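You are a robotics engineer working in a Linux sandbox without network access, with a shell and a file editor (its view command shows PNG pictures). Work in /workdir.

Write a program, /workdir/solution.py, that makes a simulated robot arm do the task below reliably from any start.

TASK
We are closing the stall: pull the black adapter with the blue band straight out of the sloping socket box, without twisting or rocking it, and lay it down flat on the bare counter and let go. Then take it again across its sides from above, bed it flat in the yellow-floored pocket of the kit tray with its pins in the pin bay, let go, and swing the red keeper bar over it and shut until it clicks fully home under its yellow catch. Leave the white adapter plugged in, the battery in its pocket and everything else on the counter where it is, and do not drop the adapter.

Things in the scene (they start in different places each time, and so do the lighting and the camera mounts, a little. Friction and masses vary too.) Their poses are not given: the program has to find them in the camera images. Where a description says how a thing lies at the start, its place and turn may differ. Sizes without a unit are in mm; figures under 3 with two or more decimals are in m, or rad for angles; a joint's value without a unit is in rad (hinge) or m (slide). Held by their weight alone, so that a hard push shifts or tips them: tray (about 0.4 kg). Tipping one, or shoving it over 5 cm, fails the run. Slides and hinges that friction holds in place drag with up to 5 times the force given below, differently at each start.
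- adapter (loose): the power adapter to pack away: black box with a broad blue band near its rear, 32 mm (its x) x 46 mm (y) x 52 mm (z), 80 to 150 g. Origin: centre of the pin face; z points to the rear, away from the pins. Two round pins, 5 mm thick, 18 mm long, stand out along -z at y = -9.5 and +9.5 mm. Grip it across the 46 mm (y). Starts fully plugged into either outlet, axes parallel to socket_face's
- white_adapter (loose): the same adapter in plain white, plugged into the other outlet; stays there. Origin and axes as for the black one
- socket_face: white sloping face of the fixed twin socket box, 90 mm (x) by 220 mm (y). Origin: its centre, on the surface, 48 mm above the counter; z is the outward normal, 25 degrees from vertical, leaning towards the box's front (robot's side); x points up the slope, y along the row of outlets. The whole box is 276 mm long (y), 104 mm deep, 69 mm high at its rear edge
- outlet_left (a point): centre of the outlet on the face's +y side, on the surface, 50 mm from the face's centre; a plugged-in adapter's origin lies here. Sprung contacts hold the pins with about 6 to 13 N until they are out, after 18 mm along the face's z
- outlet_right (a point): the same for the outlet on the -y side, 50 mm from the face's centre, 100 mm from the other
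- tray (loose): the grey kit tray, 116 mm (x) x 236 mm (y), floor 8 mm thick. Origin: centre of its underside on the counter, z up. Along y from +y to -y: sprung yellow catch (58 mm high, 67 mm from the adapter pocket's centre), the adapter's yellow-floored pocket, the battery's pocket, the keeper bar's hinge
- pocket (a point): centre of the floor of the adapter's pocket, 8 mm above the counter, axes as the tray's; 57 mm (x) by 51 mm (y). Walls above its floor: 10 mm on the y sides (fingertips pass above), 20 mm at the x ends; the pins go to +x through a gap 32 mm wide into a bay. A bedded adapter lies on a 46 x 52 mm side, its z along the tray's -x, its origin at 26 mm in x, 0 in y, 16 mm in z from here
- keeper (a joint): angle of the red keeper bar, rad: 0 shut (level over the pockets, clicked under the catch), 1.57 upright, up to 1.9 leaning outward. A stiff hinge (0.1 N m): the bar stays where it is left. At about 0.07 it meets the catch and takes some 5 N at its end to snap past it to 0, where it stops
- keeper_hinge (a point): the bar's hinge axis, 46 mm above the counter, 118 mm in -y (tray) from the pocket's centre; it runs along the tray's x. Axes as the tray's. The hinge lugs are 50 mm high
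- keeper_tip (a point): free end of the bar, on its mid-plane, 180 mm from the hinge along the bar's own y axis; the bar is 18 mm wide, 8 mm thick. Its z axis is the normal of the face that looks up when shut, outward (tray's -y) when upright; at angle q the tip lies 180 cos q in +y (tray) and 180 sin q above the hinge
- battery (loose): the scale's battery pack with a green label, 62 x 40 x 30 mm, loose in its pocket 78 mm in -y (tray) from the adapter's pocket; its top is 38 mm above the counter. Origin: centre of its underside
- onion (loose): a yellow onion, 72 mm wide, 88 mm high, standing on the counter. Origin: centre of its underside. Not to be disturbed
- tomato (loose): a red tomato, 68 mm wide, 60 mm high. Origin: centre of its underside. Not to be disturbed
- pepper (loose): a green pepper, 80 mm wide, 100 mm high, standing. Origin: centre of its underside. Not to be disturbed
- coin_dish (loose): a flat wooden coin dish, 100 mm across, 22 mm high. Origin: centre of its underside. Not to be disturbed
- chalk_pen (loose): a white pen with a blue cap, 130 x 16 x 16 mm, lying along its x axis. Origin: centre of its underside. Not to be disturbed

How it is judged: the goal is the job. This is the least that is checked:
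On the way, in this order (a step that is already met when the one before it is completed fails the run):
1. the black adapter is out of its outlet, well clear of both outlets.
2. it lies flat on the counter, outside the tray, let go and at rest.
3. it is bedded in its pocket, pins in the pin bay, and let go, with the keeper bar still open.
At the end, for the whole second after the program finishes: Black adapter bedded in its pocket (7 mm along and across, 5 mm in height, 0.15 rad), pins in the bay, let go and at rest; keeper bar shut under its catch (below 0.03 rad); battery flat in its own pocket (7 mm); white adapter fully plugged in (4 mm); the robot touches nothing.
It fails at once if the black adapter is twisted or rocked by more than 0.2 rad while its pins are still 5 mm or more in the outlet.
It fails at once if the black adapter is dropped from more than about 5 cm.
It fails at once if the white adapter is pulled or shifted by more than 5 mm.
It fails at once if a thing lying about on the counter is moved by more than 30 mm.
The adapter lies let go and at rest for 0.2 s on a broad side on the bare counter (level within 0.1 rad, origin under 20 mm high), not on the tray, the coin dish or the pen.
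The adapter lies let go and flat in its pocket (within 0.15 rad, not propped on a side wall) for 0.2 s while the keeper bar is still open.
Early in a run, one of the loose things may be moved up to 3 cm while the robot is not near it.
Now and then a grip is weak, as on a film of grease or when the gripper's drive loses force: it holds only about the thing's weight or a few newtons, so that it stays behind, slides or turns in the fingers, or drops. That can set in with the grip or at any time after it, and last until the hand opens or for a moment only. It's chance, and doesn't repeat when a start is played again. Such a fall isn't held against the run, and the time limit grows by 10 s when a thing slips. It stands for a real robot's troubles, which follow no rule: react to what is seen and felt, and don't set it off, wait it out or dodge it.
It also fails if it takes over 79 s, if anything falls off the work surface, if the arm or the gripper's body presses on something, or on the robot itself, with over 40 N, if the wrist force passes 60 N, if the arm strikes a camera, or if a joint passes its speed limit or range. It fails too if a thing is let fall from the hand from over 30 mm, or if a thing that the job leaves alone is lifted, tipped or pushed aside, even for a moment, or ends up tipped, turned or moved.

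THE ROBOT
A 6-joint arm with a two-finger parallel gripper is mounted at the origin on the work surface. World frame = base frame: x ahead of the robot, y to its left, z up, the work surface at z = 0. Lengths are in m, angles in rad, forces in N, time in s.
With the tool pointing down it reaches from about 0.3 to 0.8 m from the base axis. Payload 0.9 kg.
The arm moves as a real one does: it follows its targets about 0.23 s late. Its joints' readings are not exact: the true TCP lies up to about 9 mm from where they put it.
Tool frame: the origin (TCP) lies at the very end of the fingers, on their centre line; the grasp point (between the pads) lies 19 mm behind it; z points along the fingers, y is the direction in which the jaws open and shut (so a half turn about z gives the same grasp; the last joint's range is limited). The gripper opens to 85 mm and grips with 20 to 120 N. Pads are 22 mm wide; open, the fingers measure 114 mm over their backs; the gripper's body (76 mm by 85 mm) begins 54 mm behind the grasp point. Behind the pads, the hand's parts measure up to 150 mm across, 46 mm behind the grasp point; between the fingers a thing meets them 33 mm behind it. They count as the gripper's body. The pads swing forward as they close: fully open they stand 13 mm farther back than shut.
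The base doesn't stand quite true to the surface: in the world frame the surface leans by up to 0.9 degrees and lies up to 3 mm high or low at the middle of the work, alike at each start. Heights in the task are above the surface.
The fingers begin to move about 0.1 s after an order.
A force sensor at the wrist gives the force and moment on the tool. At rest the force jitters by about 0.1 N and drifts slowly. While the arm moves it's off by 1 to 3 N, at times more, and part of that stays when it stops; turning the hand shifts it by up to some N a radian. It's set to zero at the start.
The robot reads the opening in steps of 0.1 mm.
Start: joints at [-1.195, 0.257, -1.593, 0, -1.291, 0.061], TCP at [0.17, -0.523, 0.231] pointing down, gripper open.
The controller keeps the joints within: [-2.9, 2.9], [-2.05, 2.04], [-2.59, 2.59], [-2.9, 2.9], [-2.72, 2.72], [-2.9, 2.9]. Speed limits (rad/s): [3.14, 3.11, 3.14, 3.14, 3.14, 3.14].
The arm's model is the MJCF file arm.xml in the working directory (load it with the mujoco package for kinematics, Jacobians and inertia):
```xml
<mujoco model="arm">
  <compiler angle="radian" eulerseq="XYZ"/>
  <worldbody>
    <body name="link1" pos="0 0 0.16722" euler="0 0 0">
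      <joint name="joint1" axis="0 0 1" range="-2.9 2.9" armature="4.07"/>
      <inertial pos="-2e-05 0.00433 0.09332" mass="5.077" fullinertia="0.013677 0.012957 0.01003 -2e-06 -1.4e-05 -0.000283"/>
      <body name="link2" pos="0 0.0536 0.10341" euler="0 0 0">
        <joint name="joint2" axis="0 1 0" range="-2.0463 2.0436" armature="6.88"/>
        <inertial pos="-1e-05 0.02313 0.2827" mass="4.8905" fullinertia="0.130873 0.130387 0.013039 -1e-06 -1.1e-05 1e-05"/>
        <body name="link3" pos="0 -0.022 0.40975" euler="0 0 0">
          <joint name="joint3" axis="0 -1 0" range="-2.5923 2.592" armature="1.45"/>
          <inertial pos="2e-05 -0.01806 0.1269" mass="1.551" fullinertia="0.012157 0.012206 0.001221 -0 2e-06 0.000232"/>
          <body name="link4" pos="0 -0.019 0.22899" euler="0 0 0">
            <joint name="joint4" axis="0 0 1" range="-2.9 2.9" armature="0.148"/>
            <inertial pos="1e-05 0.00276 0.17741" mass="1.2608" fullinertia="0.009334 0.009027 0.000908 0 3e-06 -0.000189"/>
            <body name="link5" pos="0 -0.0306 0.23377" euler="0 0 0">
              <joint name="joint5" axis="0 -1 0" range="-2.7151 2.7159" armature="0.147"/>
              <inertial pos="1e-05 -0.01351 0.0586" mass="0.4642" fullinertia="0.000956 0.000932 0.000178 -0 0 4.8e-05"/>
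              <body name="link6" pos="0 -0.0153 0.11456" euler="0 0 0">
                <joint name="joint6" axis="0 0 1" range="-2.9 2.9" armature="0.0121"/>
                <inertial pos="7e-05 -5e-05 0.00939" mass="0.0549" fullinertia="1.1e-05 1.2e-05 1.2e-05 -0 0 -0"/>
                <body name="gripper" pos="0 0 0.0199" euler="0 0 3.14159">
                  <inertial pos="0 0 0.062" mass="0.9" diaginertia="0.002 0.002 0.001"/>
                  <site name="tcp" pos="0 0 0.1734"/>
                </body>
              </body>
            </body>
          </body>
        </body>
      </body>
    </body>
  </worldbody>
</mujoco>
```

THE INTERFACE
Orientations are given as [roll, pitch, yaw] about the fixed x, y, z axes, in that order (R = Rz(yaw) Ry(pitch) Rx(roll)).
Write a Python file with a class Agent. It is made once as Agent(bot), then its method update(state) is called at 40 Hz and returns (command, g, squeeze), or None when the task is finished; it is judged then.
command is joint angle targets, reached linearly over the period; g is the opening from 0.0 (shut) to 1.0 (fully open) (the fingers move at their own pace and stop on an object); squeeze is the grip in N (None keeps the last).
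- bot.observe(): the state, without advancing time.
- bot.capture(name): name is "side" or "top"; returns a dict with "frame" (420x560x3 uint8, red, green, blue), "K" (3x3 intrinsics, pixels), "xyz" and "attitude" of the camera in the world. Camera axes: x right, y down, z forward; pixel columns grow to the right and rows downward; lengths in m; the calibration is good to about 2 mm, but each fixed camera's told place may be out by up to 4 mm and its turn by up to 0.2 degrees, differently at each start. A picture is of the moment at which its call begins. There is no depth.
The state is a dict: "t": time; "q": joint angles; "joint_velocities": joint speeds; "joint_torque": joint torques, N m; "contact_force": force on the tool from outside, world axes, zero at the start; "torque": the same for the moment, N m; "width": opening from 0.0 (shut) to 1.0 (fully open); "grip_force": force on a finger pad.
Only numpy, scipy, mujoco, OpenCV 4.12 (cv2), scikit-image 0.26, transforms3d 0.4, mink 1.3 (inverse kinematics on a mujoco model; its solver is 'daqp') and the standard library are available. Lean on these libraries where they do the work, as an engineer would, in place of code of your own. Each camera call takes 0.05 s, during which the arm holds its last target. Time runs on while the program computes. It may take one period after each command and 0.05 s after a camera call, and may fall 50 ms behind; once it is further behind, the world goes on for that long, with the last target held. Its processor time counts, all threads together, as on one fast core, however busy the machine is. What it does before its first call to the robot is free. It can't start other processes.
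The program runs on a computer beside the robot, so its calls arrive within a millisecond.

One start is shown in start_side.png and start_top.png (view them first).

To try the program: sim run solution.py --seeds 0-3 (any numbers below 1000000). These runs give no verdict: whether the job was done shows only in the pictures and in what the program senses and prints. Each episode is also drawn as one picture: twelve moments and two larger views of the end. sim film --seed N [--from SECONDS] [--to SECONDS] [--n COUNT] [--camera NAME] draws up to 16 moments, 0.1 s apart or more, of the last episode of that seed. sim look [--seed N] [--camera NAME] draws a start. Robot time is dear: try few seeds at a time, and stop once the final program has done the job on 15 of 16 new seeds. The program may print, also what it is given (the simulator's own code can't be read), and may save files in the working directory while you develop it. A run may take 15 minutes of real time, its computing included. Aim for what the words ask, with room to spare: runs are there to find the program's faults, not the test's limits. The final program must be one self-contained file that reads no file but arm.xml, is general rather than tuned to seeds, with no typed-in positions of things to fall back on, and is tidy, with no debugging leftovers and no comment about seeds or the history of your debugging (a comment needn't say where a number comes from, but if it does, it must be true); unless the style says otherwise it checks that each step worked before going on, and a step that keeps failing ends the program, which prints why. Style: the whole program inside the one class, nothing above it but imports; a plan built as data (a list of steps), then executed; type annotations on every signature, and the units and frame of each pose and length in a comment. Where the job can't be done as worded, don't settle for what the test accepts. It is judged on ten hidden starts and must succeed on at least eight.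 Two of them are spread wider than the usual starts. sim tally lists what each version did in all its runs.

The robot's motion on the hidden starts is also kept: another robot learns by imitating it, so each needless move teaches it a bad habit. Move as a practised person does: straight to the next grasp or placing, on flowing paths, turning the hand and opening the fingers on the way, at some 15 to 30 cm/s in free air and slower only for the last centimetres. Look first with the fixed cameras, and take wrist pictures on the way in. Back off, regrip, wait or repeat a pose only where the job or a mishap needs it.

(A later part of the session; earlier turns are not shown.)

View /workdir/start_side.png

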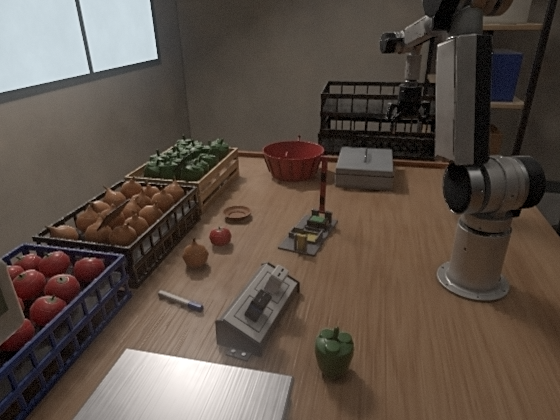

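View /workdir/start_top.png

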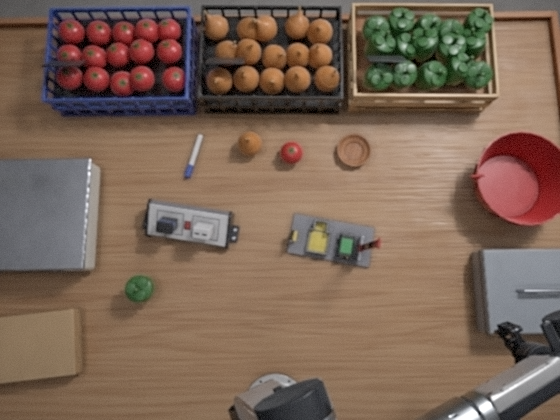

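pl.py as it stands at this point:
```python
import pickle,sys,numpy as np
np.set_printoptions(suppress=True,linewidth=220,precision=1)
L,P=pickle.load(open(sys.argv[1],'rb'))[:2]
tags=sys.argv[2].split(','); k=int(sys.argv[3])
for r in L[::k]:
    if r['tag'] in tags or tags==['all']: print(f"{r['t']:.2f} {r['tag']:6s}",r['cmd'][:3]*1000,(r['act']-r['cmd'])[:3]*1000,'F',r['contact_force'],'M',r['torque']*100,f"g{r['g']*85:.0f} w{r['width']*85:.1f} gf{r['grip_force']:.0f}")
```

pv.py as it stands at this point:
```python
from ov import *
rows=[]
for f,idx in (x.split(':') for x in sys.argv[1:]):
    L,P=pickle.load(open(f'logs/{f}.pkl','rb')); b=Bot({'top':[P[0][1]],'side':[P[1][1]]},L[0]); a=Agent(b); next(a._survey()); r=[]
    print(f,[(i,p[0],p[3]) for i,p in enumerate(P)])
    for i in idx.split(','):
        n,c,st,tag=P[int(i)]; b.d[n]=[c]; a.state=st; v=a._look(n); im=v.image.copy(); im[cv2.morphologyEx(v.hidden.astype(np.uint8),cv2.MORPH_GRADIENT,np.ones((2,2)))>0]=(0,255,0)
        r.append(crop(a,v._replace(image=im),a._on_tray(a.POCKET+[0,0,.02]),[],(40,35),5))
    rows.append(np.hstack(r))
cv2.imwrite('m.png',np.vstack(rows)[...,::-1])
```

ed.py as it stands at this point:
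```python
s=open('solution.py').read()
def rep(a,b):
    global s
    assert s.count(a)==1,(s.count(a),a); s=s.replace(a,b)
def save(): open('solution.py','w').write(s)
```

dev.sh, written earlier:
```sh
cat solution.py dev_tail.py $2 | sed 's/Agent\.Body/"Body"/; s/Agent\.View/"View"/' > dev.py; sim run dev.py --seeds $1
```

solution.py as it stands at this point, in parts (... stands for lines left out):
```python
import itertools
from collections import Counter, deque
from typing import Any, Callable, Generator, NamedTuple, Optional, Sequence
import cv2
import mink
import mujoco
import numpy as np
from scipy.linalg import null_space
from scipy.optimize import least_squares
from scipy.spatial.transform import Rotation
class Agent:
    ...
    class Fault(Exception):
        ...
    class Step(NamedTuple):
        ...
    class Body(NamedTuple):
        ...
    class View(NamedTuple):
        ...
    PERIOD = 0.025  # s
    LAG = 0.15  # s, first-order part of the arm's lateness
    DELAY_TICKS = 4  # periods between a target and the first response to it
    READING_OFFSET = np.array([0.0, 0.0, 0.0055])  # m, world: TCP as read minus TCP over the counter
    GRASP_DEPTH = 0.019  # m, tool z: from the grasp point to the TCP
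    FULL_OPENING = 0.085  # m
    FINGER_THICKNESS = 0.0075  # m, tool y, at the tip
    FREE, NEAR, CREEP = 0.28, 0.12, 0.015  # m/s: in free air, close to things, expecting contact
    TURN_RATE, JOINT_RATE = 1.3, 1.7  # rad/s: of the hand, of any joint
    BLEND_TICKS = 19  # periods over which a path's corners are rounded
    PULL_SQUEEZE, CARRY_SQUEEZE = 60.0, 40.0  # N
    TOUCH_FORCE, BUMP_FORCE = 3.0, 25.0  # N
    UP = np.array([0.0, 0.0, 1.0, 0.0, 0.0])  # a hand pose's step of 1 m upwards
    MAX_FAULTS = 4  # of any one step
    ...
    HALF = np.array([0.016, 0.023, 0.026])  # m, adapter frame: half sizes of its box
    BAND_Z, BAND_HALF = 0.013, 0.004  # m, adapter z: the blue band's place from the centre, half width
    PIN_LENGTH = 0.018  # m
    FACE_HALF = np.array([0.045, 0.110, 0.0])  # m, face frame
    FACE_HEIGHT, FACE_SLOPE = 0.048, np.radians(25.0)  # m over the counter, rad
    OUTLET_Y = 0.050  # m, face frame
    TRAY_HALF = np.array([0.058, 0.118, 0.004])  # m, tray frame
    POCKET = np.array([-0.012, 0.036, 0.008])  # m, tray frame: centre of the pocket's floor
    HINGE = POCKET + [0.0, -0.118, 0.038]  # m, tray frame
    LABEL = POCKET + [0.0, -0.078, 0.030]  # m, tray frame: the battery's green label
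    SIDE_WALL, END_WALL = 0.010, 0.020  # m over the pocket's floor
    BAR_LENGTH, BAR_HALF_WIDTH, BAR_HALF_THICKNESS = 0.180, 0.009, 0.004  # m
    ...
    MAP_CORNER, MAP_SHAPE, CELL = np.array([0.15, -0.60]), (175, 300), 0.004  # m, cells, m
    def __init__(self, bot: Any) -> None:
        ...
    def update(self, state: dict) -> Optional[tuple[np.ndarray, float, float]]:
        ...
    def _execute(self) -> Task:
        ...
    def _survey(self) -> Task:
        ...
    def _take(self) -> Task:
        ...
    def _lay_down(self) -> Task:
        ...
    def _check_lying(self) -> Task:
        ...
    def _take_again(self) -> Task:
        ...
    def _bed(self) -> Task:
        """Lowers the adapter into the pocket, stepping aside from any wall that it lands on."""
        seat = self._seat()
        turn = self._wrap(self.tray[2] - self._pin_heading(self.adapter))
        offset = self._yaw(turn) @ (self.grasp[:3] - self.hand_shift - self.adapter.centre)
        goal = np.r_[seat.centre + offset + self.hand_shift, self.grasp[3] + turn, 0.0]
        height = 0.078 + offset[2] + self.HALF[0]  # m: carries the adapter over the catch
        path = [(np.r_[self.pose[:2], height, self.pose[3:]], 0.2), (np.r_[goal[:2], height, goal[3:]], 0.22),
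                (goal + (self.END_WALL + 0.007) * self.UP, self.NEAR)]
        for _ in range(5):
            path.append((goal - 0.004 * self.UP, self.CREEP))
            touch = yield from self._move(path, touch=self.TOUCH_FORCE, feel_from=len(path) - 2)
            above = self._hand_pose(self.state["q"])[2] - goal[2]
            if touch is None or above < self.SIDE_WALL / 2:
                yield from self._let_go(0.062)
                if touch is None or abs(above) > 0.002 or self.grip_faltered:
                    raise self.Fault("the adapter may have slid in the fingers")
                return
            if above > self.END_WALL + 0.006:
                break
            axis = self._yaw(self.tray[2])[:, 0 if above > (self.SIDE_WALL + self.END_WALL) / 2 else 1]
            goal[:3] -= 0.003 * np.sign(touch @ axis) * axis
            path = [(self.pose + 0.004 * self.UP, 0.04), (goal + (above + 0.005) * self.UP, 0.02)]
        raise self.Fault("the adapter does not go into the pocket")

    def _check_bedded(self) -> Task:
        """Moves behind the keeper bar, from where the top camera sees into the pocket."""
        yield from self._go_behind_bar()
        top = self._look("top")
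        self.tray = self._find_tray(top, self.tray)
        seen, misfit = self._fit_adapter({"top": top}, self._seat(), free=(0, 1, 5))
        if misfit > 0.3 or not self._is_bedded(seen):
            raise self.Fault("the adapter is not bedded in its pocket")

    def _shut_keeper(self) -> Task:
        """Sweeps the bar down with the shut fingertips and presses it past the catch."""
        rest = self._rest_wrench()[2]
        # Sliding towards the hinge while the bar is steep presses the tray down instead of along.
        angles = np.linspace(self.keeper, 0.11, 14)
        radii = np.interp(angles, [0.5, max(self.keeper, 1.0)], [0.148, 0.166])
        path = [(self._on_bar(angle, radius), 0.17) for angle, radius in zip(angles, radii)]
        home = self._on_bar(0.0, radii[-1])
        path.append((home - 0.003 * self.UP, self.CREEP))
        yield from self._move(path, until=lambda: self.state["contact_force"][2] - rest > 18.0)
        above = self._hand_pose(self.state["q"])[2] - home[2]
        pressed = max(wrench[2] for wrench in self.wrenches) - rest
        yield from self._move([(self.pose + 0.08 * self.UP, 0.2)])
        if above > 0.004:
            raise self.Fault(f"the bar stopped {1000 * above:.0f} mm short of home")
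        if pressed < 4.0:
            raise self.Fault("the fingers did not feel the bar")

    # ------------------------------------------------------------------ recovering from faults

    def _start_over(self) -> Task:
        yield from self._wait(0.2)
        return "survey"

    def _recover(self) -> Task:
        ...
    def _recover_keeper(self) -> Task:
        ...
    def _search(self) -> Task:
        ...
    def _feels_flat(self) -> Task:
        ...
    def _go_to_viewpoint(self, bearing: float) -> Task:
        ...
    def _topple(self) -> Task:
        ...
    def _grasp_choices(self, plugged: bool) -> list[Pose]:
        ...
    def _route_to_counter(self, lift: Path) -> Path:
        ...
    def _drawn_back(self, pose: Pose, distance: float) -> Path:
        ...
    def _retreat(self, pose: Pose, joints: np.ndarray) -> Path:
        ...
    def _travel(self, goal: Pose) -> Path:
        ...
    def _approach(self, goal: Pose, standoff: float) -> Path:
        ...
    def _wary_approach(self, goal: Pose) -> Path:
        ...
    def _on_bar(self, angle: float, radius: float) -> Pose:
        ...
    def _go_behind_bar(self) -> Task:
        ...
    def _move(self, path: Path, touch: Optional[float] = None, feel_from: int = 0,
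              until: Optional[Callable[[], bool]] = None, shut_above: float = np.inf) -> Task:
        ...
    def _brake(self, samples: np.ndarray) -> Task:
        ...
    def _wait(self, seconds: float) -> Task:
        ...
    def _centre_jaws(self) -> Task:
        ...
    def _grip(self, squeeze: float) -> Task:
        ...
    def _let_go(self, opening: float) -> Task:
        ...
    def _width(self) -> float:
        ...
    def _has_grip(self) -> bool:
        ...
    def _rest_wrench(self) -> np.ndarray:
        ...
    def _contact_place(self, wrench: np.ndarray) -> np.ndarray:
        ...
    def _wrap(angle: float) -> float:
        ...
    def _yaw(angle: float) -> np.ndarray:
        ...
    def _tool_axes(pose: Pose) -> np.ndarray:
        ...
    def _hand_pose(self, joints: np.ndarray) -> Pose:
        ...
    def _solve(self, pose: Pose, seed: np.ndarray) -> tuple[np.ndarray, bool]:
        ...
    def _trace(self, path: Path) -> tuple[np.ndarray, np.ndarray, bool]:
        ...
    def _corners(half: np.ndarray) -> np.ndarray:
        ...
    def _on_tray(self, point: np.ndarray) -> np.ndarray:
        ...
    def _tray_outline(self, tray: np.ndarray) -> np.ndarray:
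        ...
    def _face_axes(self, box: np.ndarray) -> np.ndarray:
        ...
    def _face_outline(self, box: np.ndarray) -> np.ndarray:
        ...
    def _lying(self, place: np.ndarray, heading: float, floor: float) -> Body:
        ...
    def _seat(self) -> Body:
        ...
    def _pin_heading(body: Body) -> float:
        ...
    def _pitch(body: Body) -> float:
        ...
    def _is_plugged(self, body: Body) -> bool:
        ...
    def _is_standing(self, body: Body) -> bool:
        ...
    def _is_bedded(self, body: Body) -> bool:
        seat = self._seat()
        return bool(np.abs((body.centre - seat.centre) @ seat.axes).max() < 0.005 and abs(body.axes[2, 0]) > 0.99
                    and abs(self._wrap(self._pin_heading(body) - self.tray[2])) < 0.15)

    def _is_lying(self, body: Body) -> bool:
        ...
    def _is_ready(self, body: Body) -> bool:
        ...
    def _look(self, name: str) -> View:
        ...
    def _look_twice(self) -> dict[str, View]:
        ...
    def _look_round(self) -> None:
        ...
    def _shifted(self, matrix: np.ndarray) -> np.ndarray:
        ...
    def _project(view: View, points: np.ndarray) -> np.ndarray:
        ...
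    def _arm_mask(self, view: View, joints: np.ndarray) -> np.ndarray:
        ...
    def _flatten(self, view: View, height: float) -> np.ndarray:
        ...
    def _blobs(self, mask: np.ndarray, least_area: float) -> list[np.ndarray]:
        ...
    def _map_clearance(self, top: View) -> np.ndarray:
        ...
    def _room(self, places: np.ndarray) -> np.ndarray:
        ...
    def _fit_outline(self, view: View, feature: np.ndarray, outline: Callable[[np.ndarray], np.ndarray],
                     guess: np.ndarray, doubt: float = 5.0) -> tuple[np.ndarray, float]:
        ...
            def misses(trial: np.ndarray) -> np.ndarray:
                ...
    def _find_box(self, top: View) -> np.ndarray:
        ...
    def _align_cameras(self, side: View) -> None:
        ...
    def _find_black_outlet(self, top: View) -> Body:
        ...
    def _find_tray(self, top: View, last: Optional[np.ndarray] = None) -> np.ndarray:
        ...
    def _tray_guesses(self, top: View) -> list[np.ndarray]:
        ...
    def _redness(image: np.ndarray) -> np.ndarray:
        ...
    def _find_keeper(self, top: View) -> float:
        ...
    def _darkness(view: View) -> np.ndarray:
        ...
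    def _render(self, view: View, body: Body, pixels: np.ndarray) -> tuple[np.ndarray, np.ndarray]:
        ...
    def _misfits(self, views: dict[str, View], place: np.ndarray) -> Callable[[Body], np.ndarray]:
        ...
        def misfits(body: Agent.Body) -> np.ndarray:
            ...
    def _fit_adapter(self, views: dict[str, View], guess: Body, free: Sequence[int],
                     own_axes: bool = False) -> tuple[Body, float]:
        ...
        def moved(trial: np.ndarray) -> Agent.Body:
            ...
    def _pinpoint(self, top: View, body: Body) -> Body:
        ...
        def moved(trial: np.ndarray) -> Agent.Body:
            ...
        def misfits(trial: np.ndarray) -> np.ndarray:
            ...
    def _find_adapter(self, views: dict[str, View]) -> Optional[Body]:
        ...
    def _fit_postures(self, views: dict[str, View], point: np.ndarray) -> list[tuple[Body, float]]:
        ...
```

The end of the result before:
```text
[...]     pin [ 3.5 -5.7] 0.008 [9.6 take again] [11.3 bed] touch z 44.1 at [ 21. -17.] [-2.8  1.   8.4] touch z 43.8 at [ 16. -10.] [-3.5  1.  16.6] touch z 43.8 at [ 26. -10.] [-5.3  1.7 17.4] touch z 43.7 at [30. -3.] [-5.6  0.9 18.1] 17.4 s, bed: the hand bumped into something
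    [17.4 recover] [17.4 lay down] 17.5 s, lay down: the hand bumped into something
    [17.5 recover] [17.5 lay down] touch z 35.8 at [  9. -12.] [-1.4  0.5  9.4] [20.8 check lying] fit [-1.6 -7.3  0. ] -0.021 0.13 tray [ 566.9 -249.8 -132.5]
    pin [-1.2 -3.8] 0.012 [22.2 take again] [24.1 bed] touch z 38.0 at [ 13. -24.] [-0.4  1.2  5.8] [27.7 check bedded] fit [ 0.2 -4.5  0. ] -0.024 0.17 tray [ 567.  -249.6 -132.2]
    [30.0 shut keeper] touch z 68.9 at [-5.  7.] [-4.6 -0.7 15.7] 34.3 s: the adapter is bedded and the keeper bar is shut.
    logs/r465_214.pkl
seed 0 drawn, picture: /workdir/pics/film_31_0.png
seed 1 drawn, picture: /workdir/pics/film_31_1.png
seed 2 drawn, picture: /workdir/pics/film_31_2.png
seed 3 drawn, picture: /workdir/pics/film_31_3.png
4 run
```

```bash
cd /workdir; python pl.py logs/r447_291.pkl shut_keeper 2 | sed -n 30,62p; python pl.py logs/r465_214.pkl take_again,bed 4 | head -75; python pv.py r465_214:3,4,5 r449_305:3,4,-1 >/dev/null
```

View /workdir/pics/film_31_2.png

View /workdir/m.png

```text
19.65 shut_keeper [ 587.1 -244.1  113.7] [-1.7 -5.8 14.7] F [0.9 4.  1. ] M [ 5.2 -4.8  7. ] g0 w0.0 gf0
19.70 shut_keeper [ 587.6 -241.7  106. ] [-1.4 -5.1 14.8] F [0.8 3.2 1.1] M [ 4.5 -1.   7.5] g0 w0.0 gf0
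19.75 shut_keeper [ 588.1 -239.7   99. ] [-1.2 -4.2 14.4] F [1.4 2.8 0.5] M [-1.9  2.2  7.3] g0 w-0.0 gf0
19.80 shut_keeper [ 588.4 -238.3   93.1] [-0.9 -3.2 13. ] F [3.2 3.1 0.1] M [-2.8  0.5  7.9] g0 w-0.0 gf0
19.85 shut_keeper [ 588.6 -237.3   88.7] [-0.6 -2.2 10.5] F [ 2.   3.8 -0.5] M [-1.7 -0.2  7.2] g0 w-0.0 gf0
19.90 shut_keeper [ 588.7 -236.8   85.6] [-0.5 -1.2  7.4] F [ 1.9  4.5 -0.2] M [-1.4 -3.1  7.9] g0 w-0.0 gf0
19.95 shut_keeper [ 588.8 -236.5   83.8] [-0.4 -0.5  4.3] F [ 2.   4.3 -0.4] M [-0.7 -3.9  6.5] g0 w-0.0 gf0
20.00 shut_keeper [ 588.8 -236.4   82.6] [-0.4 -0.   2. ] F [ 1.8  4.2 -0.4] M [-0.6 -2.6  7.8] g0 w-0.0 gf0
20.05 shut_keeper [ 588.8 -236.3   81.8] [-0.3  0.1  0.9] F [ 1.1  4.2 -0.3] M [1.7 2.7 6.8] g0 w-0.0 gf0
20.10 shut_keeper [ 588.9 -236.3   81.1] [-0.2  0.1  0.8] F [ 1.4  4.6 -0.5] M [4.7 2.2 8. ] g0 w0.0 gf0
20.15 shut_keeper [ 588.9 -236.2   80.3] [ 0.1 -0.1  1.2] F [1.4 4.5 0.2] M [4.  2.5 7.5] g0 w0.0 gf0
20.20 shut_keeper [ 588.9 -236.1   79.6] [ 0.3 -0.2  1.8] F [1.6 4.8 0.8] M [4.3 1.4 8. ] g0 w0.0 gf0
20.25 shut_keeper [ 588.9 -236.1   78.8] [ 0.3 -0.3  2.1] F [1.8 4.5 0.3] M [6.7 1.2 7.2] g0 w0.0 gf0
20.30 shut_keeper [ 588.9 -236.    78.1] [ 0.3 -0.3  2.1] F [ 1.8  4.4 -0.2] M [ 6.6 -4.3  8.9] g0 w0.0 gf0
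20.35 shut_keeper [ 588.9 -236.    77.3] [ 0.2 -0.3  2. ] F [2.2 4.4 1.8] M [  5.5 -10.8   8.3] g0 w0.0 gf1
20.40 shut_keeper [ 588.9 -235.9   76.6] [ 0.3 -0.3  2.2] F [0.9 3.9 7.5] M [-2.2 11.5  8.4] g0 w-0.0 gf4
20.45 shut_keeper [ 588.9 -235.9   75.9] [ 0.4 -0.3  2.5] F [0.6 3.9 6.7] M [-4.1 29.3  8.5] g0 w-0.0 gf4
20.50 shut_keeper [ 588.9 -235.8   75.1] [ 0.4 -0.3  2.6] F [0.5 4.  6.4] M [-0.1 25.9  7.7] g0 w-0.0 gf3
20.55 shut_keeper [ 589.  -235.8   74.4] [ 0.4 -0.3  2.4] F [1.1 3.7 5.6] M [-1.7 15.   7.8] g0 w-0.0 gf3
20.60 shut_keeper [ 589.  -235.7   73.6] [ 0.3 -0.3  2.1] F [1.1 3.2 3.9] M [-7.5  4.3  6.8] g0 w-0.0 gf2
20.65 shut_keeper [ 589.  -235.7   72.9] [ 0.3 -0.2  1.7] F [2.1 3.  2.4] M [-14.5  -8.1   6.7] g0 w-0.0 gf1
20.70 shut_keeper [ 589.  -235.6   72.1] [ 0.2 -0.2  1.3] F [2.9 3.5 1.7] M [-10.5 -16.    6.2] g0 w-0.0 gf0
20.75 shut_keeper [ 589.  -235.6   71.4] [-0.3  0.1  0.9] F [ 1.5  4.1 -0.1] M [ 2.7 -1.1  6.8] g0 w-0.0 gf0
20.80 shut_keeper [ 589.  -235.5   70.6] [-0.6  0.3  0.7] F [ 1.8  3.8 -0.1] M [ 2.5 -1.   7.6] g0 w0.0 gf0
20.85 shut_keeper [ 589.  -235.5   69.9] [-0.5  0.3  0.8] F [ 1.7  4.  -0.3] M [ 3.1 -0.5  7.7] g0 w0.0 gf0
20.90 shut_keeper [ 589.  -235.4   69.1] [-0.3  0.2  1.1] F [ 1.8  3.5 -0.5] M [ 3.1 -1.4  7.4] g0 w0.0 gf0
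20.95 shut_keeper [ 589.  -235.4   68.4] [-0.   0.1  1.4] F [ 1.8  4.1 -0.1] M [ 3.2 -2.1  7.3] g0 w0.0 gf0
21.00 shut_keeper [ 589.1 -235.3   67.7] [ 0.  -0.   1.7] F [0.8 5.1 6.8] M [14.9 21.4  8. ] g0 w-0.0 gf3
21.05 shut_keeper [ 589.1 -235.3   67.1] [ 0.1 -0.1  2.2] F [-0.6  5.1 10.3] M [19.7 45.8  8.1] g0 w-0.0 gf5
21.10 shut_keeper [ 589.1 -235.3   66.6] [ 0.2 -0.1  2.6] F [-1.9  5.3 13.3] M [26.4 70.9  7.3] g0 w-0.0 gf7
21.15 shut_keeper [ 589.1 -235.2   66.3] [ 0.2 -0.1  2.7] F [-3.1  5.7 16.8] M [33.3 93.3  7.3] g0 w-0.0 gf9
21.20 shut_keeper [ 589.3 -235.4   70.1] [ 0.  -0.  -1.3] F [-3.6  6.7 20.4] M [ 48.8 108.6   8.7] g0 w-0.0 gf10
21.25 shut_keeper [ 589.3 -235.4   70.4] [ 0.   0.  -1.5] F [-3.6  6.4 20.3] M [ 47.2 109.2   7.9] g0 w-0.0 gf10
9.70 take_again [471.2 -51.1  81.8] [-0.7 -0.   0.5] F [-1.5 -0.  -0.4] M [ 2.5 13.9 -0.1] g66 w69.9 gf0
9.80 take_again [472.3 -51.2  81.6] [-1.7  0.3  0.7] F [-1.2  0.1 -0.4] M [ 3.  13.5  0.1] g66 w67.6 gf0
9.90 take_again [478.4 -51.9  80.3] [-7.1  1.   1. ] F [-2.3 -0.3 -0.3] M [ 3.1 21.2 -0.4] g66 w66.0 gf0
10.00 take_again [491.8 -53.3  77.6] [-13.9   2.7   3.1] F [-2.3  0.2 -1.3] M [ 4.6 19.  -0. ] g66 w66.0 gf0
10.10 take_again [510.2 -55.3  73.8] [-18.9   3.9   4.9] F [-1.7  0.9 -0.4] M [ 3.5 15.6 -0.4] g66 w66.0 gf0
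10.20 take_again [529.  -57.4  69.6] [-19.7   3.5   4.9] F [-2.3  0.5  0.1] M [ 1.5 10.2 -0.5] g66 w66.0 gf0
10.30 take_again [543.9 -59.   63.7] [-15.5   2.6   5.4] F [-2.  -1.   0.6] M [0.5 3.  0.3] g66 w66.0 gf0
10.40 take_again [551.6 -59.8  54.9] [-7.7  1.7  7.6] F [-0.8  0.9 -0.7] M [ 1.1 -2.2 -0.8] g66 w66.0 gf0
10.50 take_again [553.4 -60.   44.2] [-1.2  1.1  9.6] F [-1.9 -0.   0.7] M [ 0.2 -3.8  0.4] g66 w66.0 gf0
10.60 take_again [553.5 -60.1  35.4] [-0.8  1.   8.6] F [-2.4 -0.3 -1.4] M [ 1.2  6.8 -0.6] g66 w66.0 gf0
10.70 take_again [553.5 -60.1  31. ] [1.9 0.3 6.3] F [-0.7 -0.1 -0.6] M [-0.5 -2.  -1.2] g66 w66.0 gf0
10.80 take_again [553.5 -60.1  30. ] [1. 0. 2.] F [-1.8  0.3 -0.6] M [ 0.7  1.6 -0.2] g66 w66.0 gf0
10.90 take_again [553.5 -60.1  30. ] [-0.2 -0.  -0.3] F [-1.7 -0.1 -0.6] M [ 0.8  2.  -0.5] g66 w66.0 gf0
11.00 take_again [553.5 -60.1  30. ] [-0.2 -0.  -0.4] F [-1.2  0.2 -0.2] M [ 0.6  1.2 -0.7] g0 w66.0 gf0
11.10 take_again [553.5 -60.1  30. ] [-0.2 -0.  -0.4] F [-1.3  0.1 -0.3] M [ 1.4  0.9 -0.7] g0 w63.6 gf0
11.20 take_again [553.5 -60.1  30. ] [-0.2 -0.  -0.4] F [-1.5  0.2 -0.2] M [ 0.6  1.8 -0.5] g0 w49.3 gf0
11.30 take_again [553.5 -60.1  30. ] [ 0.  -0.  -0.1] F [-1.3  0.9 10.2] M [16.4 -0.1 -1.5] g0 w44.9 gf44
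11.40 bed    [553.5 -60.1  30.2] [ 0.  -0.  -0.4] F [-1.   0.9 10. ] M [13.5 -3.4  0.1] g0 w44.9 gf44
11.50 bed    [553.5 -60.1  33.4] [ 0.  -0.  -3.5] F [-1.2  1.   9.9] M [13.1 -4.2  0.5] g0 w44.9 gf44
11.60 bed    [553.5 -60.1  43.4] [ -1.4   0.1 -12.9] F [-1.2 -0.  -2.2] M [ 0.1 -1.2  0.2] g0 w44.9 gf42
11.70 bed    [553.5 -60.1  60.2] [ -3.6   0.2 -21.6] F [-2.3  0.2 -2.7] M [ 1.2  5.6 -0.4] g0 w45.5 gf12
11.80 bed    [553.5 -60.5  79.6] [ -1.2   0.5 -21.6] F [-2.3  0.7 -3. ] M [ 1.3  0.4 -0.2] g0 w44.6 gf49
11.90 bed    [553.7 -64.6  95.9] [  0.2   4.3 -16.5] F [-0.2  0.7 -0.5] M [4.6 1.  0.1] g0 w44.6 gf49
12.00 bed    [554.4 -76.5 105. ] [-0.3 12.7 -8.8] F [-1.3  1.8 -1.8] M [ 8.8  3.5 -0.3] g0 w44.6 gf49
12.10 bed    [555.3 -95.5 107.7] [-0.8 20.6 -1.8] F [-1.8  0.8 -0.3] M [ 8.6  1.9 -0.6] g0 w44.6 gf49
12.20 bed    [ 556.5 -117.3  107.9] [-0.7 23.   2.7] F [-2.1  0.3 -0.7] M [4.2 2.  0.1] g0 w44.6 gf49
12.30 bed    [ 557.6 -139.3  107.9] [-0.8 22.3  3. ] F [-2.8  0.4 -0.4] M [ 0.5  2.7 -1. ] g0 w44.6 gf49
12.40 bed    [ 558.7 -161.3  107.9] [-1.3 21.7  1.4] F [-1.3  0.4 -0.9] M [ 0.   2.8 -0.6] g0 w44.6 gf49
12.50 bed    [ 559.8 -182.9  107.7] [-1.4 21.4  0.9] F [-0.4 -0.4 -1.5] M [ 0.6  2.1 -0.5] g0 w44.6 gf49
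12.60 bed    [ 560.8 -201.2  105.7] [-1.  18.2  3. ] F [-1.6 -0.4 -1.3] M [-2.2  1.2 -0.2] g0 w44.6 gf49
12.70 bed    [ 561.3 -211.9   99.5] [-0.4 10.2  7.5] F [-0.9  0.4 -1.6] M [-6.8 -0.1 -0.6] g0 w44.6 gf49
12.80 bed    [ 561.5 -215.2   89.3] [-1.3  2.4 11. ] F [-1.8 -1.1 -0.9] M [-6.7  4.7 -1.3] g0 w44.6 gf49
12.90 bed    [ 561.5 -215.4   78. ] [ 0.4 -1.  12.1] F [-0.8  0.2 -2.3] M [-2.2  4.8 -0.2] g0 w44.6 gf49
13.00 bed    [ 561.5 -215.4   69.1] [ 1.8 -1.4 10.4] F [-1.2  0.1 -1.6] M [-1.2 -0.4 -0.7] g0 w44.6 gf49
13.10 bed    [ 561.5 -215.4   64.1] [-0.2 -0.8  4.9] F [-1.7 -0.1 -2.3] M [ 0.7  3.7 -0.4] g0 w44.6 gf49
13.20 bed    [ 561.5 -215.4   61.9] [-0.9 -0.4  1.3] F [-1.7  0.2 -2.1] M [ 0.7  2.7 -0.4] g0 w44.6 gf49
13.30 bed    [ 561.5 -215.4   60.4] [-0.1 -0.1  1.2] F [-2.1 -0.2 -0.2] M [-3.9 11.9 -0.5] g0 w44.6 gf49
13.40 bed    [ 561.5 -215.4   58.9] [0.5 0.  2. ] F [-1.5 -0.  -1.6] M [ 0.7  1.7 -0.5] g0 w44.6 gf49
13.50 bed    [ 561.5 -215.4   57.4] [0.4 0.1 1.9] F [-1.   0.6 -1.7] M [0.8 1.  0.2] g0 w44.6 gf49
13.60 bed    [ 561.5 -215.4   55.9] [0.2 0.1 1.5] F [-0.8 -0.3 -2.6] M [ -1.2 -10.    1. ] g0 w44.6 gf49
13.70 bed    [ 561.5 -215.4   54.4] [0.2 0.  1.5] F [-0.6 -0.  -1.3] M [ -1.3 -15.6   1.6] g0 w44.6 gf49
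13.80 bed    [ 561.5 -215.4   52.9] [0.2 0.  1.6] F [-1.  -0.2 -0.8] M [ -2.  -17.9   1. ] g0 w44.6 gf49
13.90 bed    [ 561.5 -215.4   51.4] [0.2 0.  1.6] F [-0.6 -0.1 -1.6] M [ -2.7 -21.    1.2] g0 w44.6 gf49
14.00 bed    [ 561.5 -215.4   49.9] [0.2 0.  1.6] F [-0.4  0.2 -1.1] M [ -2.5 -25.    2. ] g0 w44.6 gf49
14.10 bed    [ 561.5 -215.4   48.4] [0.1 0.  1.5] F [-0.4  0.3 -1.3] M [ -3.2 -28.9   2.8] g0 w44.6 gf49
14.20 bed    [ 561.5 -215.4   46.9] [0.1 0.  1.5] F [ 0.2  0.1 -1.5] M [ -4.4 -31.8   2.7] g0 w44.6 gf49
14.30 bed    [ 561.5 -215.4   45.4] [0.1 0.1 1.6] F [ 0.6  0.  -1.4] M [ -4.8 -34.    2.8] g0 w44.6 gf49
14.40 bed    [ 561.5 -215.4   43.9] [0.1 0.1 1.6] F [ 0.6 -0.6 -1.3] M [ -5.4 -37.1   2.7] g0 w44.6 gf49
14.50 bed    [ 561.4 -215.3   45.3] [ 0.   0.  -1.2] F [-2.8  1.   7.2] M [-1.7  6.4  1.2] g0 w44.6 gf50
14.60 bed    [ 561.4 -215.3   45.4] [-0.   0.  -1.4] F [-4.3  1.2 11. ] M [ 0.3 22.2 -0.7] g0 w44.6 gf50
14.70 bed    [ 561.4 -215.2   46.2] [-0.  -0.1 -2.2] F [-4.2  1.2 11. ] M [-0.5 21.1 -0.1] g0 w44.6 gf50
14.80 bed    [ 561.5 -214.8   47.6] [-0.1 -0.5 -3.5] F [-1.4 -0.   5.5] M [-13.5 -21.7   0.9] g0 w44.6 gf50
14.90 bed    [ 561.7 -213.8   48.6] [-0.7 -1.3 -3.8] F [-0.7 -0.5 -2.5] M [ -4.7 -28.6   2.9] g0 w44.6 gf49
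15.00 bed    [ 561.8 -212.9   48.3] [-1.2 -1.4 -1.2] F [-1.4 -0.2 -2.1] M [-1.8 -4.4 -0.8] g0 w44.6 gf49
15.10 bed    [ 561.9 -212.5   47.1] [-0.5 -0.8  1.6] F [-1.7 -1.9 -1.4] M [-32.6   6.    2.9] g0 w44.6 gf49
15.20 bed    [ 561.9 -212.4   45.6] [-0.4 -0.   2.9] F [-1.6 -1.9 -0.9] M [-35.7   8.7   3.6] g0 w44.6 gf49
15.30 bed    [ 561.9 -212.4   44.1] [ 0.3 -0.   3.8] F [-1.8 -1.  -1.3] M [-14.8   6.5   1.6] g0 w44.6 gf49
15.40 bed    [ 561.9 -212.4   42.6] [ 0.7 -0.1  3.3] F [-1.2 -0.3 -1.9] M [-12.3   2.8   0.6] g0 w44.6 gf49
15.50 bed    [ 562.3 -212.5   45. ] [-0.1  0.  -1.4] F [-7.1  1.5 24. ] M [-6.3 67.   2. ] g0 w44.6 gf52
15.60 bed    [ 562.3 -212.5   45.2] [-0.1 -0.  -1.6] F [-5.2  1.  21.8] M [-15.7  30.8   0.9] g0 w44.6 gf52
15.70 bed    [ 562.3 -212.3   46.2] [-0.  -0.1 -2.5] F [-1.4 -0.4 13.8] M [-28.8 -18.    1. ] g0 w44.6 gf51
15.80 bed    [ 562.3 -211.7   47.7] [-0.2 -0.7 -3.6] F [ 0.4 -2.4  2.4] M [-55.  -34.3   4.2] g0 w44.6 gf49
15.90 bed    [ 562.3 -210.7   48.4] [-1.4 -1.  -3.3] F [-1.4 -1.5 -2.5] M [-31.7 -11.8   4.1] g0 w44.6 gf49
16.00 bed    [ 562.3 -209.8   47.8] [-0.9 -0.9 -0.5] F [-1.5 -2.  -2.3] M [-37.   11.4  -1.6] g0 w44.6 gf49
16.10 bed    [ 562.3 -209.5   46.5] [-0.1 -0.3  1.9] F [-2.  -1.7 -2.5] M [-36.3  12.1  -2.5] g0 w44.6 gf49
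16.20 bed    [ 562.3 -209.5   45.1] [ 0.4 -0.1  3.4] F [-2.2 -1.1 -1.7] M [-23.9  13.9  -2.1] g0 w44.6 gf49
16.30 bed    [ 562.3 -209.5   43.6] [ 1.7 -0.3  4.6] F [-1.3 -0.1 -0.7] M [ 0.3  0.8 -0.3] g0 w44.6 gf49
16.40 bed    [ 562.3 -209.5   42.1] [ 0.9 -0.1  3.2] F [-2.4 -2.3 -0.9] M [-39.    4.7  -4.4] g0 w44.6 gf49
16.50 bed    [ 562.8 -209.4   45. ] [-0.   0.  -1.4] F [-7.5  0.1 24.9] M [-28.7  69.3  -4.3] g0 w44.6 gf52
16.60 bed    [ 562.8 -209.4   45.4] [ 0.  -0.  -1.7] F [-5.  -0.3 18.7] M [-40.   22.6  -3.8] g0 w44.6 gf51
16.70 bed    [ 562.8 -209.2   46.6] [ 0.1 -0.2 -2.8] F [-1.5 -1.8 10.9] M [-53.6 -30.6  -3.2] g0 w44.6 gf50
16.80 bed    [ 562.8 -208.5   48. ] [-0.3 -0.8 -3.7] F [-0.5 -1.9 -0.8] M [-47.8 -16.7  -3.9] g0 w44.6 gf49
16.90 bed    [ 562.7 -207.4   48.3] [-1.4 -1.1 -2.6] F [-2.  -1.3 -2.3] M [-40.3   6.7  -1.1] g0 w44.6 gf49
17.00 bed    [ 562.7 -206.7   47.5] [-0.4 -1.   0.4] F [-1.7 -1.7 -1.8] M [-38.1  11.1  -2.2] g0 w44.6 gf49
17.10 bed    [ 562.7 -206.5   46.1] [ 0.2 -0.3  2.5] F [-1.8 -1.6 -1.4] M [-37.7  13.7  -2.6] g0 w44.6 gf49
```

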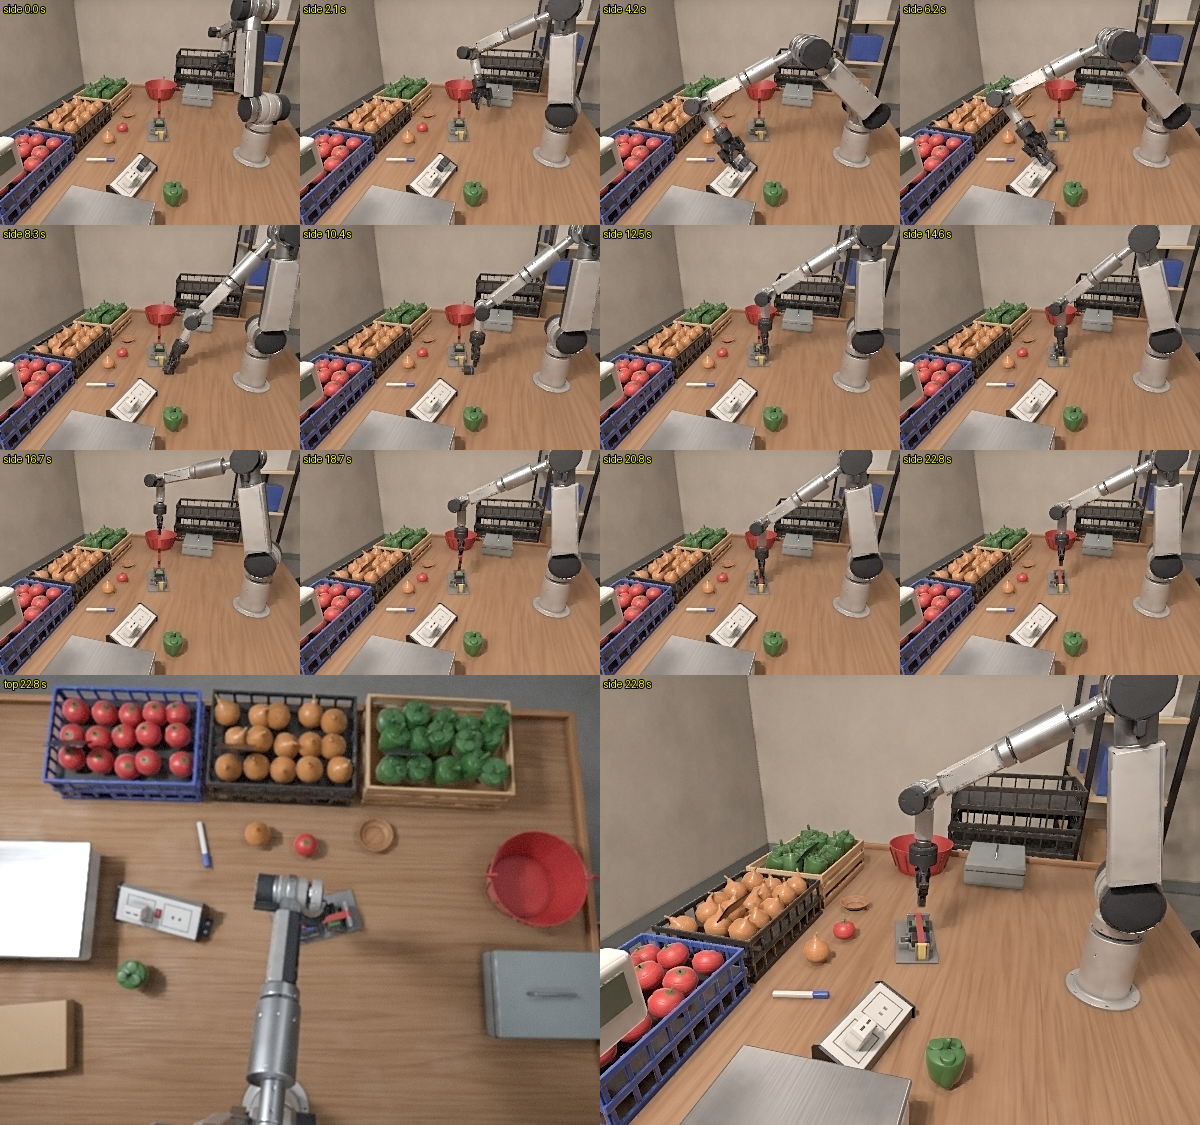

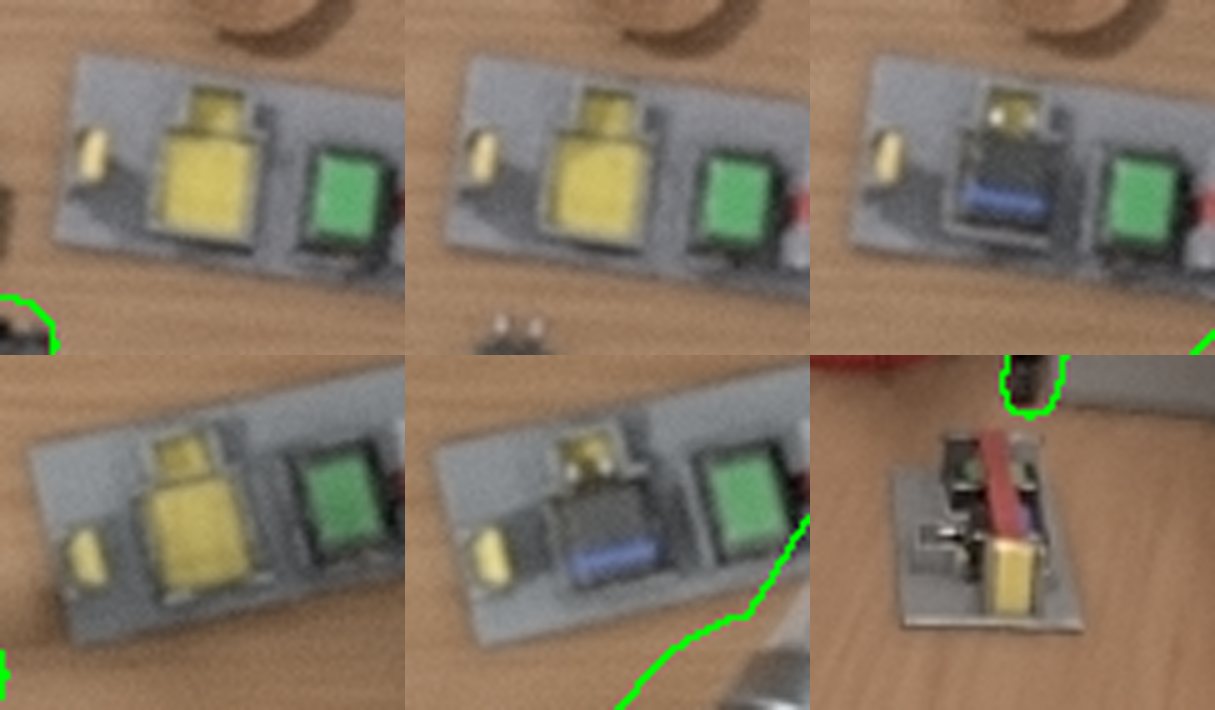

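```bash
cd /workdir; python - <<'E'
from ed import *
i=s.index("        for _ in range(5):\n            path.append((goal - 0.004"); j=s.index("    def _check_bedded")
rep(s[i:j],'''        for _ in range(4):
            path.append((goal - 0.004 * self.UP, self.CREEP))
            touch = yield from self._move(path, touch=self.TOUCH_FORCE, feel_from=len(path) - 2)
            above = self._hand_pose(self.state["q"])[2] - goal[2]
            # The height of the contact tells a wall's top from the floor, and which pair of walls it is.
            misses = np.abs(above - np.array([self.END_WALL, self.SIDE_WALL]))
            if touch is not None and misses.min() < 0.002:
                axis = self._yaw(self.tray[2])[:, misses.argmin()]
                goal[:3] -= 0.003 * np.sign(touch @ axis) * axis
                path = [(self.pose + 0.004 * self.UP, 0.04), (goal + (above + 0.005) * self.UP, 0.02)]
            elif above < self.END_WALL:
                yield from self._let_go(0.062)
                if touch is None or abs(above) > 0.002 or self.grip_faltered:
                    raise self.Fault("the adapter may have slid in the fingers")
                return
            else:
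                break
        raise self.Fault("the adapter does not go into the pocket")

''')
rep("@ seat.axes).max() < 0.005","@ seat.axes).max() < 0.007")
i=s.index("        path.append((home - 0.003"); j=s.index("    # ------------------------------------------------------------------ recovering")
rep(s[i:j],'''        path.append((home - 0.004 * self.UP, self.CREEP))

        def height() -> float:  # m over the shut bar
            return self._hand_pose(self.state["q"])[2] - home[2]

        def stopped() -> bool:  # the catch, higher up, may take more force than the stop is given
            return self.state["contact_force"][2] - rest > (7.0 if height() < 0.003 else 20.0)

        touch = yield from self._move(path, until=stopped)
        above = height()
        yield from self._move([(self.pose + 0.06 * self.UP, 0.2)])
        if touch is None:
            raise self.Fault("the fingers did not feel the bar reach its stop")
        if above > 0.004:
            raise self.Fault(f"the bar stopped {1000 * above:.0f} mm short of home")

''')
save()
E
cat > probe.py <<'E'
    def _let_go(s,o):
        if s.tag=='bed':
            p0=s.pose+.003*s.UP; yield from s._move([(p0,.02)]); out=[]
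            R=s._yaw(s.tray[2]); a0=s.gl
            for k in (0,1):
                w=[]
                for sg in(1,-1):
                    d=np.r_[R[:,k]*sg,0,0]; yield from s._wait(.3); m0=np.mean(list(s.wrenches)[-6:],0)
                    yield from s._move([(p0+.007*d,.005)],until=lambda:-np.cross((np.mean(list(s.wrenches)[-2:],0)-m0)[3:],[0,0,-1])@d[:3]/.19>1.0)
                    w.append((s._hand_pose(s.state['q'])-a0)[:3]@R[:,k]*1000); yield from s._move([(p0,.01)])
                out.append(np.round(w,1))
            print('WALLS',out); yield from s._move([(p0-.01*s.UP,.015)],touch=3.)
        yield from Base._let_go(s,o)
    def _move(s,path,**k):
        if s.tag=='bed' and 'feel_from' in k and not hasattr(s,'gl'): s.gl=path[-1][0].copy()
        return (yield from Base._move(s,path,**k))
E
sh dev.sh 4-8 probe.py | grep -v drawn
```

```text
seed 4: ran (32.1 s)
  peaks (forces smoothed over 0.04 s; joint_speed as a share of its limit): {'wrist_N': 28.48, 'joint_speed': 0.55}
  printed:
    [0.0 survey] [0.1 take] centred 5.1 [5.0 lay down] touch z 24.9 at [ 56. -13.] [-3.   1.1 16.8] [8.7 check lying] fit [-0.8 -1.4  0. ] -0.022 0.1 tray [ 505.1 -219.   276.5]
    pin [-1.8 -0.1] 0.015 [9.8 take again] [11.5 bed] touch z 38.3 at [-5. -6.] [-1.5  1.1 14.1] touch z 42.4 at [ 52. -47.] [-1.5 -0.4  0.2] touch z 42.5 at [ 9. 34.] [ 1.3  0.4 -0. ] touch z 42.6 at [25. 22.] [ 0.2 -1.7 -0.1] touch z 43.2 at [ -9. 110.] [-0.   0.9 -0.9] WALLS [array([ 3.4, -0.9]), array([ 2.3, -2. ])]
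    touch z 38.2 at [  1. -20.] [-1.7  3.8 24.3] [24.4 check bedded] fit [ 1.6 -1.6  0. ] -0.014 0.11 tray [ 504.1 -219.8  278.2]
    [26.7 shut keeper] touch z 69.2 at [-72. -25.] [-0.2 -0.9  1.5] 30.7 s: the adapter is bedded and the keeper bar is shut.
    logs/r630_135.pkl
seed 5: ran (32.12 s)
  peaks (forces smoothed over 0.04 s; joint_speed as a share of its limit): {'wrist_N': 26.69, 'joint_speed': 0.42}
  printed:
    [0.0 survey] [0.1 take] centred 4.1 [5.2 lay down] touch z 27.1 at [43.  5.] [-2.3  0.7 14.1] [8.9 check lying] fit [ 0.6 -5.4  0. ] -0.031 0.11 tray [ 491.  -294.4  -69.6]
    pin [ 0.4 -2.3] -0.006 [10.1 take again] [11.8 bed] touch z 38.4 at [-15. -13.] [-1.3  1.4 10.9] touch z 42.6 at [  6. -33.] [-1.2  0.1  0.1] touch z 42.8 at [24. -3.] [1.3 0.3 0.3] touch z 43.0 at [ 1. -3.] [-0.1 -1.7  0.4] touch z 42.5 at [11. 29.] [0.3 1.4 0.2] WALLS [array([ 3. , -1.3]), array([ 1.3, -2.7])]
    touch z 38.4 at [ -8. -14.] [-1.   2.3 21.6] [24.7 check bedded] fit [ 2.2 -2.6  0. ] -0.031 0.13 tray [ 488.7 -292.9  -66. ]
    [27.0 shut keeper] touch z 69.4 at [-4. 13.] [-1.1  0.1  6.1] 30.7 s: the adapter is bedded and the keeper bar is shut.
    logs/r528_166.pkl
seed 6: ran (43.25 s, 0.05 s of it while the program computed)
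  peaks (forces smoothed over 0.04 s; joint_speed as a share of its limit): {'wrist_N': 27.51, 'joint_speed': 0.43}
  printed:
    [0.0 survey] [0.2 take] centred 4.1 [5.7 lay down] touch z 28.2 at [115.  11.] [-1.8  0.2  5.3] [9.2 check lying] fit [ 2.9 -9.   0. ] 0.002 0.08 tray [ 437.7 -152.9 -268.4]
    pin [ 2.1 -6.9] 0.012 [10.3 take again] [12.0 bed] touch z 36.1 at [-20. -13.] [ 0.9 -0.1 16.8] 15.8 s, bed: the hand bumped into something
    [15.8 recover] [15.8 lay down] touch z 27.9 at [ 3. 21.] [-3.9 -0.5 14.2] [19.8 check lying] fit [-0.5 -6.3  0. ] -0.019 0.08 tray [ 435.6 -152.3 -262.5]
    pin [-1.  -6.2] -0.006 [21.1 take again] [22.9 bed] touch z 37.9 at [ -1. -17.] [-3.1  2.7 22.1] touch z 42.0 at [-12.  85.] [-1.2 -0.3 -0.2] touch z 42.3 at [-35.  77.] [ 1.2 -0.7 -0.2] touch z 41.9 at [ 28. -40.] [-0.5 -1.7  0. ] touch z 42.0 at [-45.  50.] [ 0.6  1.9 -0.1] WALLS [array([ 1. , -3.4]), array([ 0.9, -3.8])]
    touch z 37.9 at [ -2. -15.] [-2.6  2.  20.1] [36.0 check bedded] fit [-0.4  2.7  0. ] -0.006 0.25 tray [ 435.6 -152.3 -262.5]
    [38.2 shut keeper] touch z 68.9 at [6. 3.] [-1.9 -0.3  7.7] 41.9 s: the adapter is bedded and the keeper bar is shut.
    logs/r469_296.pkl
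seed 7: ran (31.82 s)
  peaks (forces smoothed over 0.04 s; joint_speed as a share of its limit): {'wrist_N': 30.42, 'joint_speed': 0.52}
  printed:
    [0.0 survey] [0.1 take] centred 4.6 [5.0 lay down] touch z 27.2 at [49. -9.] [-1.3  0.9  8.7] [8.6 check lying] fit [-0.6 -1.4  0. ] -0.015 0.16 tray [ 462.1 -315.3  298.7]
    pin [ 0.3 -2.2] -0.0 [9.7 take again] [11.4 bed] touch z 38.5 at [-17. -13.] [-0.9  2.  12.4] touch z 42.8 at [ 2. 20.] [-1.2 -0.6  0. ] touch z 42.7 at [ 14. 109.] [ 1.4  0.1 -0.7] touch z 43.0 at [35. -3.] [ 0.3 -1.7 -0.1] touch z 42.5 at [ 9. -4.] [-0.3  1.4  0.2] WALLS [array([ 3.3, -1.6]), array([ 1.2, -2.9])]
    touch z 38.5 at [-4. -6.] [-1.5  3.5 26. ] [24.6 check bedded] fit [ 0.2 -0.4  0. ] 0.006 0.13 tray [ 462.1 -315.3  298.7]
    [26.8 shut keeper] touch z 69.5 at [-28. -22.] [-1.4 -2.   2.5] 30.4 s: the adapter is bedded and the keeper bar is shut.
    logs/r565_173.pkl
seed 8: ran (34.93 s, 0.05 s of it while the program computed)
  peaks (forces smoothed over 0.04 s; joint_speed as a share of its limit): {'wrist_N': 24.56, 'joint_speed': 0.5}
  printed:
    [0.0 survey] [0.2 take] centred 4.6 [5.4 lay down] touch z 25.8 at [57.  9.] [-2.8 -0.1 13.5] [9.0 check lying] fit [ 4.3 -3.   0. ] 0.016 0.11 tray [ 482.1 -185.2 -148.1]
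    pin [ 4.6 -8. ] -0.029 [10.1 take again] [11.7 bed] touch z 58.2 at [-24.  -2.] [ 0.4 -0.1  3.5] touch z 57.8 at [11. 20.] [-1.5 -0.3  5.9] touch z 48.0 at [-6. 26.] [-1.3 -0.  12.5] touch z 38.4 at [ -7. -15.] [-1.3  0.8 12.4] touch z 42.5 at [ 8. 82.] [-1.1 -0.3  0.1] touch z 42.7 at [-2. 54.] [ 1.1 -0.4  0.6] touch z 42.9 at [-129.   -7.] [ 0.4 -1.2 -0.3] touch z 42.5 at [26. 68.] [0.3 1.2 0.4] WALLS [array([ 2.7, -1. ]), array([-0.9, -5.1])]
    touch z 38.3 at [ -4. -15.] [-2.1  2.1 22.9] [27.6 check bedded] fit [-0.5  0.1  0. ] 0.003 0.14 tray [ 482.1 -185.2 -148.1]
    [29.8 shut keeper] touch z 69.1 at [17. -6.] [-1.2  0.1  5.5] 33.5 s: the adapter is bedded and the keeper bar is shut.
    logs/r502_234.pkl
5 run
```

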